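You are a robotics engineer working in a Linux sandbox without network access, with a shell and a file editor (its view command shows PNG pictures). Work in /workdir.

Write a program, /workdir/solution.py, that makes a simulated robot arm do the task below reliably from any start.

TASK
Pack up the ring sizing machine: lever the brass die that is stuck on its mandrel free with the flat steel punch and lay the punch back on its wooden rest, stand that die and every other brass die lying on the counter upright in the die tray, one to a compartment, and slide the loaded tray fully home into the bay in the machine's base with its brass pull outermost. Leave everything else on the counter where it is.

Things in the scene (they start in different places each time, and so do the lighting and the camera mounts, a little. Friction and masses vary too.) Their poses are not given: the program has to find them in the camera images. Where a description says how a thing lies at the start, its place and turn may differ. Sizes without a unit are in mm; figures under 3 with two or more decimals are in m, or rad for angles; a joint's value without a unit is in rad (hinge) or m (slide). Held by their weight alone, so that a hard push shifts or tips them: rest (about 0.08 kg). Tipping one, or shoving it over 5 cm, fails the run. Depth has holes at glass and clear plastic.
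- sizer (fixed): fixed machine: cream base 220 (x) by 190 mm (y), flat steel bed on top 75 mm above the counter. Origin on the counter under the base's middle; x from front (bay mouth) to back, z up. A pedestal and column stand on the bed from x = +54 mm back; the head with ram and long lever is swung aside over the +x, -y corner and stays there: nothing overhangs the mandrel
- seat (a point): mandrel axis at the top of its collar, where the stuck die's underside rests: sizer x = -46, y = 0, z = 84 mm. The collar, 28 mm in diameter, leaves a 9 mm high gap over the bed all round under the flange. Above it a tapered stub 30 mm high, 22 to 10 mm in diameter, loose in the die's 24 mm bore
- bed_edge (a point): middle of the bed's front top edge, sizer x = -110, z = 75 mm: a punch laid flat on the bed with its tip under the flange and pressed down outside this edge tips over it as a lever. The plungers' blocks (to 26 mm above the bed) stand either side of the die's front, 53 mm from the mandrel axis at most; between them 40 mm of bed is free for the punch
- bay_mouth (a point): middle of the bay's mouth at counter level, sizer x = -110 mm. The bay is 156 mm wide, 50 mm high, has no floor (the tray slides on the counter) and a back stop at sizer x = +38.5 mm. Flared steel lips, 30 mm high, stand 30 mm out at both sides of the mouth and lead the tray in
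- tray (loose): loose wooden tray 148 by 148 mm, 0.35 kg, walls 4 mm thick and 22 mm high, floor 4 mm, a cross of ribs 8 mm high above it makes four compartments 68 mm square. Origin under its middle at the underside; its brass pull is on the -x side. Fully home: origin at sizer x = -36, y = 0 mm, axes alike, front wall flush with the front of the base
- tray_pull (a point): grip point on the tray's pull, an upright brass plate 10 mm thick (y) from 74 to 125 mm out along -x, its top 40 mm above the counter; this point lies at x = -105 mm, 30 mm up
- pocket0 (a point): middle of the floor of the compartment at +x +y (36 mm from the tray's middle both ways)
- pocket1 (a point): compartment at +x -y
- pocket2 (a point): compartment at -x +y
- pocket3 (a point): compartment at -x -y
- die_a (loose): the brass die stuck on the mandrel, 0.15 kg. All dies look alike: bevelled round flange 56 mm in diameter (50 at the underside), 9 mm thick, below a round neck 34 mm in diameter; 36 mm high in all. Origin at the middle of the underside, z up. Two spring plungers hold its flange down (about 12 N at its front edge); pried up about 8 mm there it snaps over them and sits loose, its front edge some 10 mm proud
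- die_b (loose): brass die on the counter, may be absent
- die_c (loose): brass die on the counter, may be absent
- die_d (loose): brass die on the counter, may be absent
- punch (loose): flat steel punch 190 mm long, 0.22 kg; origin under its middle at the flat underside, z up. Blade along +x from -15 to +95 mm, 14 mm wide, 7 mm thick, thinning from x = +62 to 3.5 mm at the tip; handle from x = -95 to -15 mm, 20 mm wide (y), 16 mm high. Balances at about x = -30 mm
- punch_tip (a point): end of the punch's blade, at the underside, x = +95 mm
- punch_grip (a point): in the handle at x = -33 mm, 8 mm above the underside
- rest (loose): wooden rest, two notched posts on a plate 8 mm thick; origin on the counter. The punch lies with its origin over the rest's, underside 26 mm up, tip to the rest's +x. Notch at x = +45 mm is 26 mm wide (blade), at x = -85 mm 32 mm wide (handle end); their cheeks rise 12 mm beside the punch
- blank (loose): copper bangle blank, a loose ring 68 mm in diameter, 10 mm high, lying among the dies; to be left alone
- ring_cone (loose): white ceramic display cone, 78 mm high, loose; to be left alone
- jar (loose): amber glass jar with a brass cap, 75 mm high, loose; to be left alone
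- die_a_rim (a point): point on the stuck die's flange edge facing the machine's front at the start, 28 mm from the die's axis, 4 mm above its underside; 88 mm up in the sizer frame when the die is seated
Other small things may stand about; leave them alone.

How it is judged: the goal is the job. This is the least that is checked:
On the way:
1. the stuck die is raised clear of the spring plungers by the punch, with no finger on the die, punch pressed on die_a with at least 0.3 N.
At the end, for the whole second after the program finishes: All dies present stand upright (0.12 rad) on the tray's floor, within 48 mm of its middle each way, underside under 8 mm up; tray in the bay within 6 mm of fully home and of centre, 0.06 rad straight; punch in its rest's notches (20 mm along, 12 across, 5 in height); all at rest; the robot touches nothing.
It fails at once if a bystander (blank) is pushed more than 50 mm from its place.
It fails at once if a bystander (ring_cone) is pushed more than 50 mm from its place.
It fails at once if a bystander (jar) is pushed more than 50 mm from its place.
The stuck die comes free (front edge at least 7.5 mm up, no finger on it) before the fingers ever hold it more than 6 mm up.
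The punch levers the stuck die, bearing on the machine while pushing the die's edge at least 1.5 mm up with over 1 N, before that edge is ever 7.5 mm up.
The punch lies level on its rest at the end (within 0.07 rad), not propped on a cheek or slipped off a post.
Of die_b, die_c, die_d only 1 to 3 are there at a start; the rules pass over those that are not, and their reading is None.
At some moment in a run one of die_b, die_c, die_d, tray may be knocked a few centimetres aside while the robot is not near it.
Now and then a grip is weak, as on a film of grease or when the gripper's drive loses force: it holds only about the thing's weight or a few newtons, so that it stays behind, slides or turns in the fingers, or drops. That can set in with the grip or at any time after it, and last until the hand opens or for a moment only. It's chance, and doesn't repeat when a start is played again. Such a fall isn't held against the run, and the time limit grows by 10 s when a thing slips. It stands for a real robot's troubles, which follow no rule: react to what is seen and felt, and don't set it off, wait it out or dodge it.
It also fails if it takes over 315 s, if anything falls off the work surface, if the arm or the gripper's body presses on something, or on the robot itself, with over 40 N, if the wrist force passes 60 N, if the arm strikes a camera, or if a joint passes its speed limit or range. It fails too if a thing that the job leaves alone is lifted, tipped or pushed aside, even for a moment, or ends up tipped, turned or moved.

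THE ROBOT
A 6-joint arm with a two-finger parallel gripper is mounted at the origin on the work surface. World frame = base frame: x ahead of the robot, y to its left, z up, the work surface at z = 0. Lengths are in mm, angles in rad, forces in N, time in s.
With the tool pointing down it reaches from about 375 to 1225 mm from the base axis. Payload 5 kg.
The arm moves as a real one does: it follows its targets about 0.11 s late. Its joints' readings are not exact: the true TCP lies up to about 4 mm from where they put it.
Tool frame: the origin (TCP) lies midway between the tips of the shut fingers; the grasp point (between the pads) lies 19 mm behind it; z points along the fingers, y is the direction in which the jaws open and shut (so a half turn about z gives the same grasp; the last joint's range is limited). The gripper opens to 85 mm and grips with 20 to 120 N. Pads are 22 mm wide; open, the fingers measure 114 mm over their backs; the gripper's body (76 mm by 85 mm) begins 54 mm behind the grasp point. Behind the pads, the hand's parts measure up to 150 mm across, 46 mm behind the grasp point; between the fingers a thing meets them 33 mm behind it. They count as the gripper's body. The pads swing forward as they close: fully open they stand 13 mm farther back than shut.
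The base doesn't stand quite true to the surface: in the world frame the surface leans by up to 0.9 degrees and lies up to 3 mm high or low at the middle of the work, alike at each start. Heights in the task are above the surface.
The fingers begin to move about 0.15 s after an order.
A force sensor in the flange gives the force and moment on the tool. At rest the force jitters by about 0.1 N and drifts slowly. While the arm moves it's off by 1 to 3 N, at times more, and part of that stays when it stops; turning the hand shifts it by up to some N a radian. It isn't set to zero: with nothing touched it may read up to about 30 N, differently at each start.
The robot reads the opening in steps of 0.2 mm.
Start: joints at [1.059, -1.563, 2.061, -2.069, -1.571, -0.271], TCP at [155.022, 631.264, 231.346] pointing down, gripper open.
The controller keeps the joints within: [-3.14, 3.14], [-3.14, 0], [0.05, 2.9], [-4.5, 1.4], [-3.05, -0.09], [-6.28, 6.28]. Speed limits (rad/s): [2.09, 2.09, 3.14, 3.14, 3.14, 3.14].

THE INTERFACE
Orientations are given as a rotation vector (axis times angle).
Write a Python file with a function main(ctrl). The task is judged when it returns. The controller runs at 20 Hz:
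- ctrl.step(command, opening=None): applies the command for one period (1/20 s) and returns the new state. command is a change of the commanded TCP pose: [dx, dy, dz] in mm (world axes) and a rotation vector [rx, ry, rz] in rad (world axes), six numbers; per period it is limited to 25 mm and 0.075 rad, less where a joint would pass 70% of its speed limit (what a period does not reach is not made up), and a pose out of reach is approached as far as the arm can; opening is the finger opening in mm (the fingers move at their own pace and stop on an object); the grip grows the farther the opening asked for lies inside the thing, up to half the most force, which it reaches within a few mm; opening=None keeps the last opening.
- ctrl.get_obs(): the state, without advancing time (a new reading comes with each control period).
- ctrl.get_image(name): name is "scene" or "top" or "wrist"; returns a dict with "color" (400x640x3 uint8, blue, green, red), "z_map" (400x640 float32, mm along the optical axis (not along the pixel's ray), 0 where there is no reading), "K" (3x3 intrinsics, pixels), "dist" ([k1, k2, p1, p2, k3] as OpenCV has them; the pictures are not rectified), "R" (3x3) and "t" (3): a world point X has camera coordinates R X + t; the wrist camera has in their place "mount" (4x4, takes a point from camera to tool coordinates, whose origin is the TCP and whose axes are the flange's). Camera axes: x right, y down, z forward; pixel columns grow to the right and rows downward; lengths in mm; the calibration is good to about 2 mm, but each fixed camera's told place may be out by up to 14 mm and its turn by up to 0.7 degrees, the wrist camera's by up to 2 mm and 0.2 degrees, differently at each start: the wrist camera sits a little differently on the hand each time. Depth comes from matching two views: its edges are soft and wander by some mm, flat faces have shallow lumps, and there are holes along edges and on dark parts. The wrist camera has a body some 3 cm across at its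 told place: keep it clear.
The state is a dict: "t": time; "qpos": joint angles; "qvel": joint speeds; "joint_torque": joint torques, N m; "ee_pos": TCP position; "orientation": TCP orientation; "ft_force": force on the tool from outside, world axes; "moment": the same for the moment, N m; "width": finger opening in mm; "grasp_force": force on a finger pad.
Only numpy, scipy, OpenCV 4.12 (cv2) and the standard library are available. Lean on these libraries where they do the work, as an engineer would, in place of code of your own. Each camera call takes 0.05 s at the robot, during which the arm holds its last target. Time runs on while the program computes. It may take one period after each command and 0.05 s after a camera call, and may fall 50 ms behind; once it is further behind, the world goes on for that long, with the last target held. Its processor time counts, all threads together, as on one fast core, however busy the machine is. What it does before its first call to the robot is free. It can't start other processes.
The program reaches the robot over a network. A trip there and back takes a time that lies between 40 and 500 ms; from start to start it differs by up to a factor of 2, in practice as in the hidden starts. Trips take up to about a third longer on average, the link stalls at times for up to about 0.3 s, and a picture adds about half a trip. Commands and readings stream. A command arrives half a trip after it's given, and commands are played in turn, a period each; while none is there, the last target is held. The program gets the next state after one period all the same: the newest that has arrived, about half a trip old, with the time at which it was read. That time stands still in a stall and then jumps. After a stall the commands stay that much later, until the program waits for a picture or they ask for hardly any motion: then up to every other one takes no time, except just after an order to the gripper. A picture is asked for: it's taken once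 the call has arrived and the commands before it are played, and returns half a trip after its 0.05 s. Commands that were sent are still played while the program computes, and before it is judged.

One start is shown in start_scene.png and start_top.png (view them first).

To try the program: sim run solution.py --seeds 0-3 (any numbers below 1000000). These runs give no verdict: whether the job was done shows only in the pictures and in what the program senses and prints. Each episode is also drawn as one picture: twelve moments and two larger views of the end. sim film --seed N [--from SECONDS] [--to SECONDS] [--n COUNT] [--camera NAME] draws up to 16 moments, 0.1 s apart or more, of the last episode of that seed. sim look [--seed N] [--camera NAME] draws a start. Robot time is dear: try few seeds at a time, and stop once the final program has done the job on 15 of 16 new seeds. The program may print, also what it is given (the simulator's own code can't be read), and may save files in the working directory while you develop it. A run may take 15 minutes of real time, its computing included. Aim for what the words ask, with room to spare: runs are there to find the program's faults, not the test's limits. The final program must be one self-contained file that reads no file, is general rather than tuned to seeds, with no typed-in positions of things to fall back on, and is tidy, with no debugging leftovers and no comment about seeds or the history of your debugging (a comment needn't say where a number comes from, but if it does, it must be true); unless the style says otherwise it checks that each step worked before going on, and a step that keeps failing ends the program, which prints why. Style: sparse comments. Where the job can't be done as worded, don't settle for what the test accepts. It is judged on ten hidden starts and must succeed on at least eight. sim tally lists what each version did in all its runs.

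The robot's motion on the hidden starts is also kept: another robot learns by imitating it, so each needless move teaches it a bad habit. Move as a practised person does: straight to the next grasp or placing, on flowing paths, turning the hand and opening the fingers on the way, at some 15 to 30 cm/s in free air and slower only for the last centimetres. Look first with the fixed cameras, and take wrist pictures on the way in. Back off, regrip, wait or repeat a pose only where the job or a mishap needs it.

View /workdir/start_scene.png

View /workdir/start_top.png

```bash
cd /workdir; ls -la; sim --help; nproc; python3 -c "import matplotlib; print(matplotlib.__version__)"; python3 --version
```

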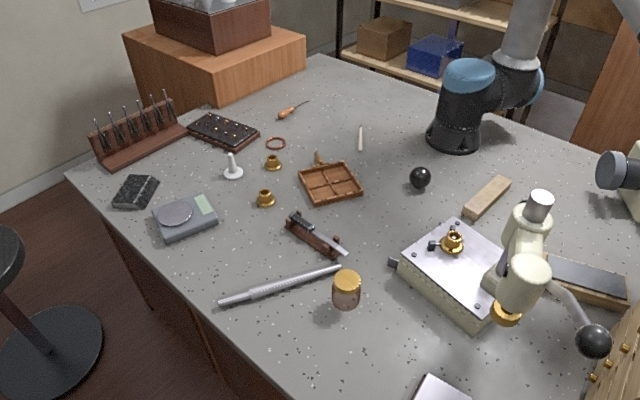

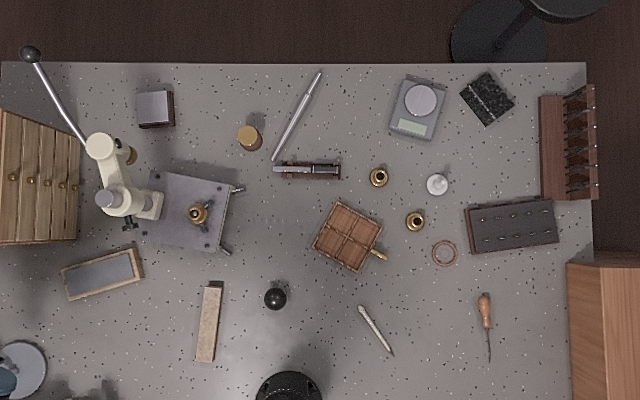

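```text
total 760
drwxr-xr-x  3 agent agent   4096 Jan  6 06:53 .
drwxr-xr-x 23 root  root    4096 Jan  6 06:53 ..
drwxr-xr-x  2 agent agent   4096 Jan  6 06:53 pics
-rw-r--r--  1 agent agent 380617 Jan  1  1970 start_scene.png
-rw-r--r--  1 agent agent 383402 Jan  1  1970 start_top.png
usage: sim [-h] {run,look,film,tally} ...

positional arguments:
  {run,look,film,tally}

options:
  -h, --help            show this help message and exit
4
Python 3.13.15
Traceback (most recent call last):
  File "<string>", line 1, in <module>
    import matplotlib; print(matplotlib.__version__)
    ^^^^^^^^^^^^^^^^^
ModuleNotFoundError: No module named 'matplotlib'
```

```bash
cd /workdir; for c in run look film tally; do sim $c --help; done; ls pics; sim tally; pip list 2>/dev/null
```

```text
usage: sim run [-h] [--seeds SEEDS] [--film] program

positional arguments:
  program

options:
  -h, --help     show this help message and exit
  --seeds SEEDS
  --film
usage: sim look [-h] [--seed SEED] [--camera CAMERA]

options:
  -h, --help       show this help message and exit
  --seed SEED
  --camera CAMERA
usage: sim film [-h] [--seed SEED] [--from START] [--to STOP] [--n N]
                [--camera CAMERA]

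options:
  -h, --help       show this help message and exit
  --seed SEED
  --from START
  --to STOP
  --n N
  --camera CAMERA
usage: sim tally [-h] [program]

positional arguments:
  program

options:
  -h, --help  show this help message and exit
no runs yet
```

```bash
cd /workdir; mkdir -p data; cat > cap.py <<'E'
import pickle, time, os, numpy as np
def main(ctrl):
    o=ctrl.get_obs(); print(o)
    d={'obs':o}
    for n in ('top','scene','wrist'):
        d[n]=ctrl.get_image(n); print(n, ctrl.get_obs()['t'], {k:v for k,v in d[n].items() if k not in('color','z_map')})
    d['top2']=ctrl.get_image('top')
    i=0
    while os.path.exists(f'/workdir/data/s{i}.pkl'): i+=1
    pickle.dump(d,open(f'/workdir/data/s{i}.pkl','wb')); print(i, os.getcwd())
E
time sim run cap.py --seeds 0-0; ls data pics
```

```text
seed 0: ran (2.46 s)
  peaks (forces smoothed over 0.04 s; joint_speed as a share of its limit): {'wrist_N': 0.03, 'joint_speed': 0.0}
  printed:
    {'t': 0.0, 'qpos': array([ 1.05899797, -1.56330093,  2.0612036 , -2.06879925, -1.57079945,
           -0.27100532]), 'qvel': array([ 2.06848598e-03, -1.03404781e-03, -3.61407952e-03, -1.87576452e-03,
           -2.61582812e-03,  5.85239646e-06]), 'joint_torque': array([ 4.70605081e-01, -4.32404773e+01, -4.10323128e+01, -4.10050756e+00,
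           -2.20153245e-03,  9.12111820e-03]), 'ee_pos': array([155.02237799, 631.26137218, 231.3444077 ]), 'orientation': array([-2.47214078e+00, -1.93853054e+00, -1.47307963e-04]), 'ft_force': array([  6.55478923,  12.33183172, -20.63881891]), 'moment': array([ 0.32306494, -0.3997244 , -0.13562743]), 'grasp_force': 0.0, 'width': 85.47}
    top 0.1917 {'K': array([[421.69911273,   0.        , 320.50472517],
           [  0.        , 421.69911273, 197.08040335],
           [  0.        ,   0.        ,   1.        ]]), 'dist': array([0.03562639, 0.        , 0.        , 0.        , 0.        ]), 'R': array([[-0.01299626, -0.99983651, -0.01257217],
           [-0.9947349 ,  0.01420613, -0.10149215],
           [ 0.10165415,  0.01118695, -0.9947569 ]]), 't': array([ -86.03114013,  601.15230564, 1160.59532349])}
    scene 0.5333 {'K': array([[393.6175946 ,   0.        , 321.18545867],
           [  0.        , 393.6175946 , 196.99297363],
           [  0.        ,   0.        ,   1.        ]]), 'dist': array([-0.09025933,  0.        ,  0.        ,  0.        ,  0.        ]), 'R': array([[-0.6404977 ,  0.76768051,  0.02072029],
           [ 0.52508807,  0.45746558, -0.71764041],
           [-0.56039738, -0.44876705, -0.69610553]]), 't': array([ 425.41967458, -212.01652438, 1361.875518  ])}
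    wrist 0.825 {'K': array([[291.80167421,   0.        , 318.55271068],
           [  0.        , 291.80167421, 201.58223061],
           [  0.        ,   0.        ,   1.        ]]), 'dist': array([0.00124952, 0.        , 0.        , 0.        , 0.        ]), 'mount': array([[ 2.69514633e-04, -9.63917813e-01, -2.66199881e-01,
             6.85930899e+01],
           [ 9.99999916e-01,  3.41757096e-04, -2.25060737e-04,
            -1.29274640e+00],
           [ 3.07915752e-04, -2.66199798e-01,  9.63917825e-01,
            -1.43621488e+02],
           [ 0.00000000e+00,  0.00000000e+00,  0.00000000e+00,
             1.00000000e+00]])}
    0 /workdir
1 run
data:
s0.pkl

pics:

real	0m4.748s
user	0m0.028s
sys	0m0.000s
```

```bash
cd /workdir; sed -i 's/; print(o)//; s/; print(n, ctrl.*$//' cap.py; sed -i "s#i=0\$#i=0#" cap.py; for s in 1 2 3 4 5 6 7 8 9 10 11; do sim run cap.py --seeds $s-$s | tail -2|head -1; done; ls data pics
cat > v.py <<'E'
import pickle,cv2,numpy as np
ims=[pickle.load(open(f'data/s{i}.pkl','rb')) for i in range(12)]
for k,a in enumerate((0,6)):
  t=[d['top']['color'] for d in ims[a:a+6]]
  cv2.imwrite(f'm{k}.png',np.vstack([np.hstack(t[i:i+2]) for i in (0,2,4)]))
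E
python3 v.py
```

View /workdir/m0.png

View /workdir/m1.png

```text
    1 /workdir
    2 /workdir
    3 /workdir
    4 /workdir
    5 /workdir
    6 /workdir
    7 /workdir
    8 /workdir
    9 /workdir
    10 /workdir
    11 /workdir
data:
s0.pkl
s1.pkl
s10.pkl
s11.pkl
s2.pkl
s3.pkl
s4.pkl
s5.pkl
s6.pkl
s7.pkl
s8.pkl
s9.pkl

pics:
```

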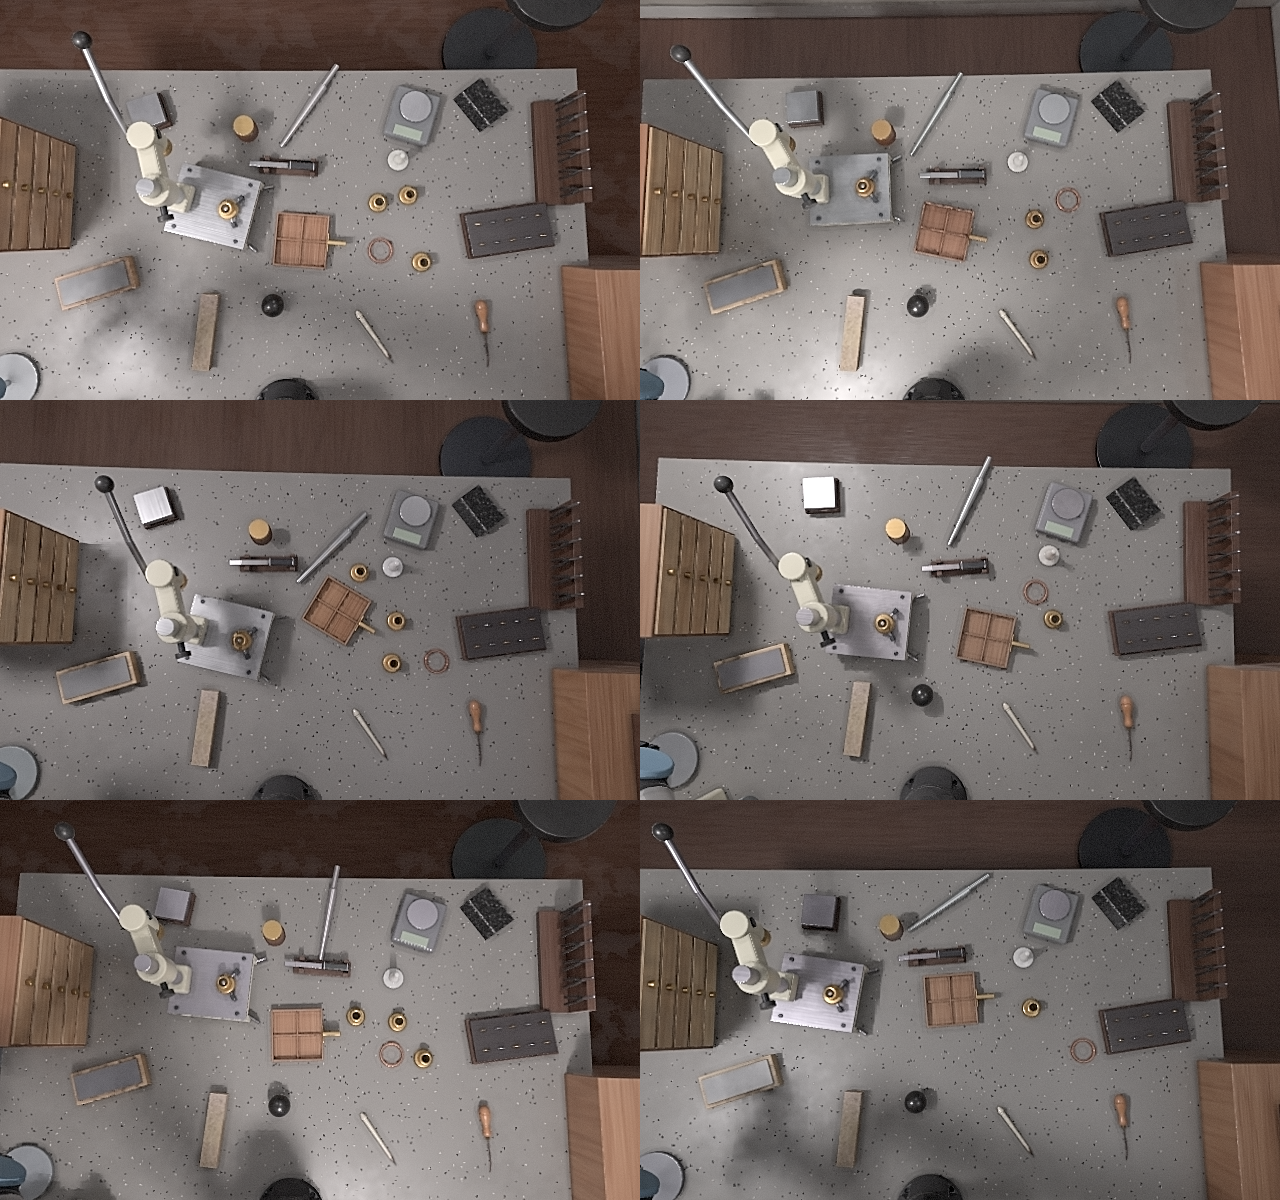

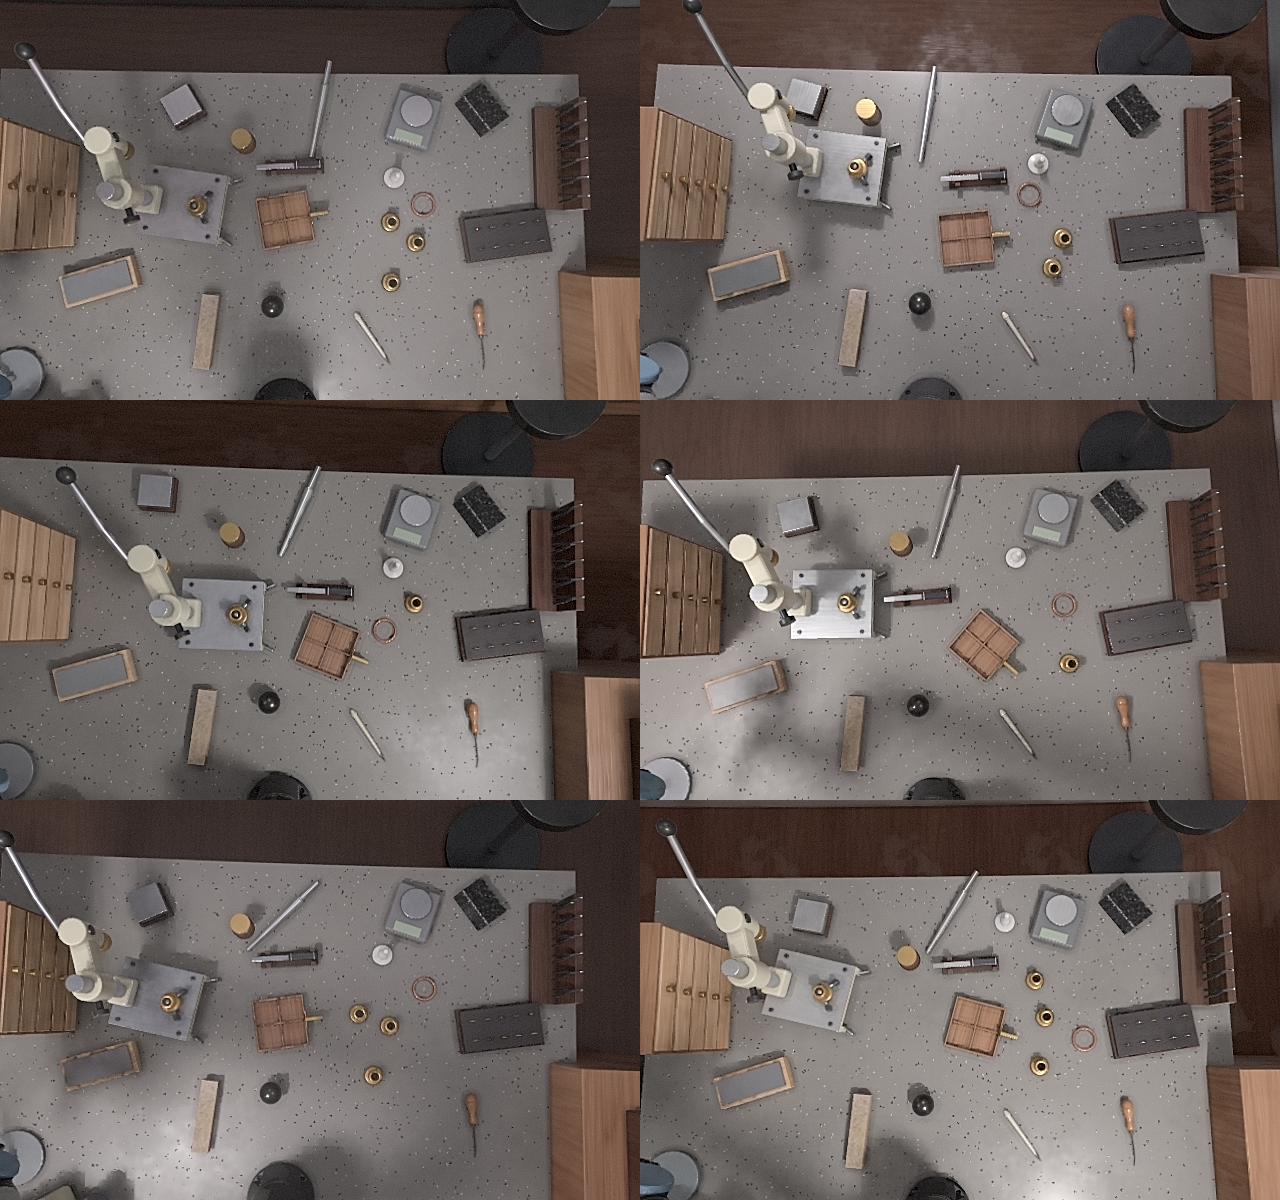

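```bash
cd /workdir; cat > u.py <<'E'
import pickle,cv2,numpy as np
from scipy.spatial.transform import Rotation as Ro
def load(i): return pickle.load(open(f'data/s{i}.pkl','rb'))
def cloud(im,R=None,t=None):
    v,u=np.mgrid[:400,:640]
    n=cv2.undistortPoints(np.stack([u,v],-1).reshape(-1,1,2).astype(np.float32),im['K'],im['dist']).reshape(400,640,2)
    z=im['z_map']; P=np.dstack([n*z[...,None],z])
    if R is None: R,t=im['R'],im['t']
    return (P-t)@R, z>0
def ortho(im,z0,xr=(300,950),yr=(-500,550),s=1.0,R=None,t=None):
    if R is None: R,t=im['R'],im['t']
    X,Y=np.meshgrid(np.arange(xr[1],xr[0],-s),np.arange(yr[1],yr[0],-s),indexing='ij')
    P=np.stack([X,Y,np.full_like(X,z0)],-1).reshape(-1,3).astype(float)
    uv=cv2.projectPoints(P,cv2.Rodrigues(R)[0],t,im['K'],im['dist'])[0].reshape(*X.shape,2).astype(np.float32)
    W,ok=cloud(im,R,t)
    h=np.where(ok,W[...,2],-50).astype(np.float32)
    return cv2.remap(im['color'],uv,None,cv2.INTER_CUBIC),cv2.remap(h,uv,None,cv2.INTER_NEAREST)
def hc(h,a=-10,b=130): return cv2.applyColorMap(np.clip((h-a)/(b-a)*255,0,255).astype(np.uint8),cv2.COLORMAP_TURBO)
E
python3 -c "
from u import *
o=[]
for i in (9,8):
  d=load(i); c,h=ortho(d['top'],20,s=1.25); o.append(np.hstack([c,hc(h)]))
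  print(-d['top']['R'].T@d['top']['t'],-d['scene']['R'].T@d['scene']['t'])
cv2.imwrite('a.png',np.vstack(o))
cv2.imwrite('b.png',np.vstack([np.hstack([load(i)['scene']['color'],load(i)['wrist']['color']]) for i in (9,8,0)]))
"
```

View /workdir/a.png

View /workdir/b.png

```text
[ 470.92891845  -93.11509802 1237.93750658] [1149.84186385  393.37175451  756.14342388]
[ 487.31150413  -92.15419579 1231.9984947 ] [1185.18482224  386.19083765  742.62398461]
```

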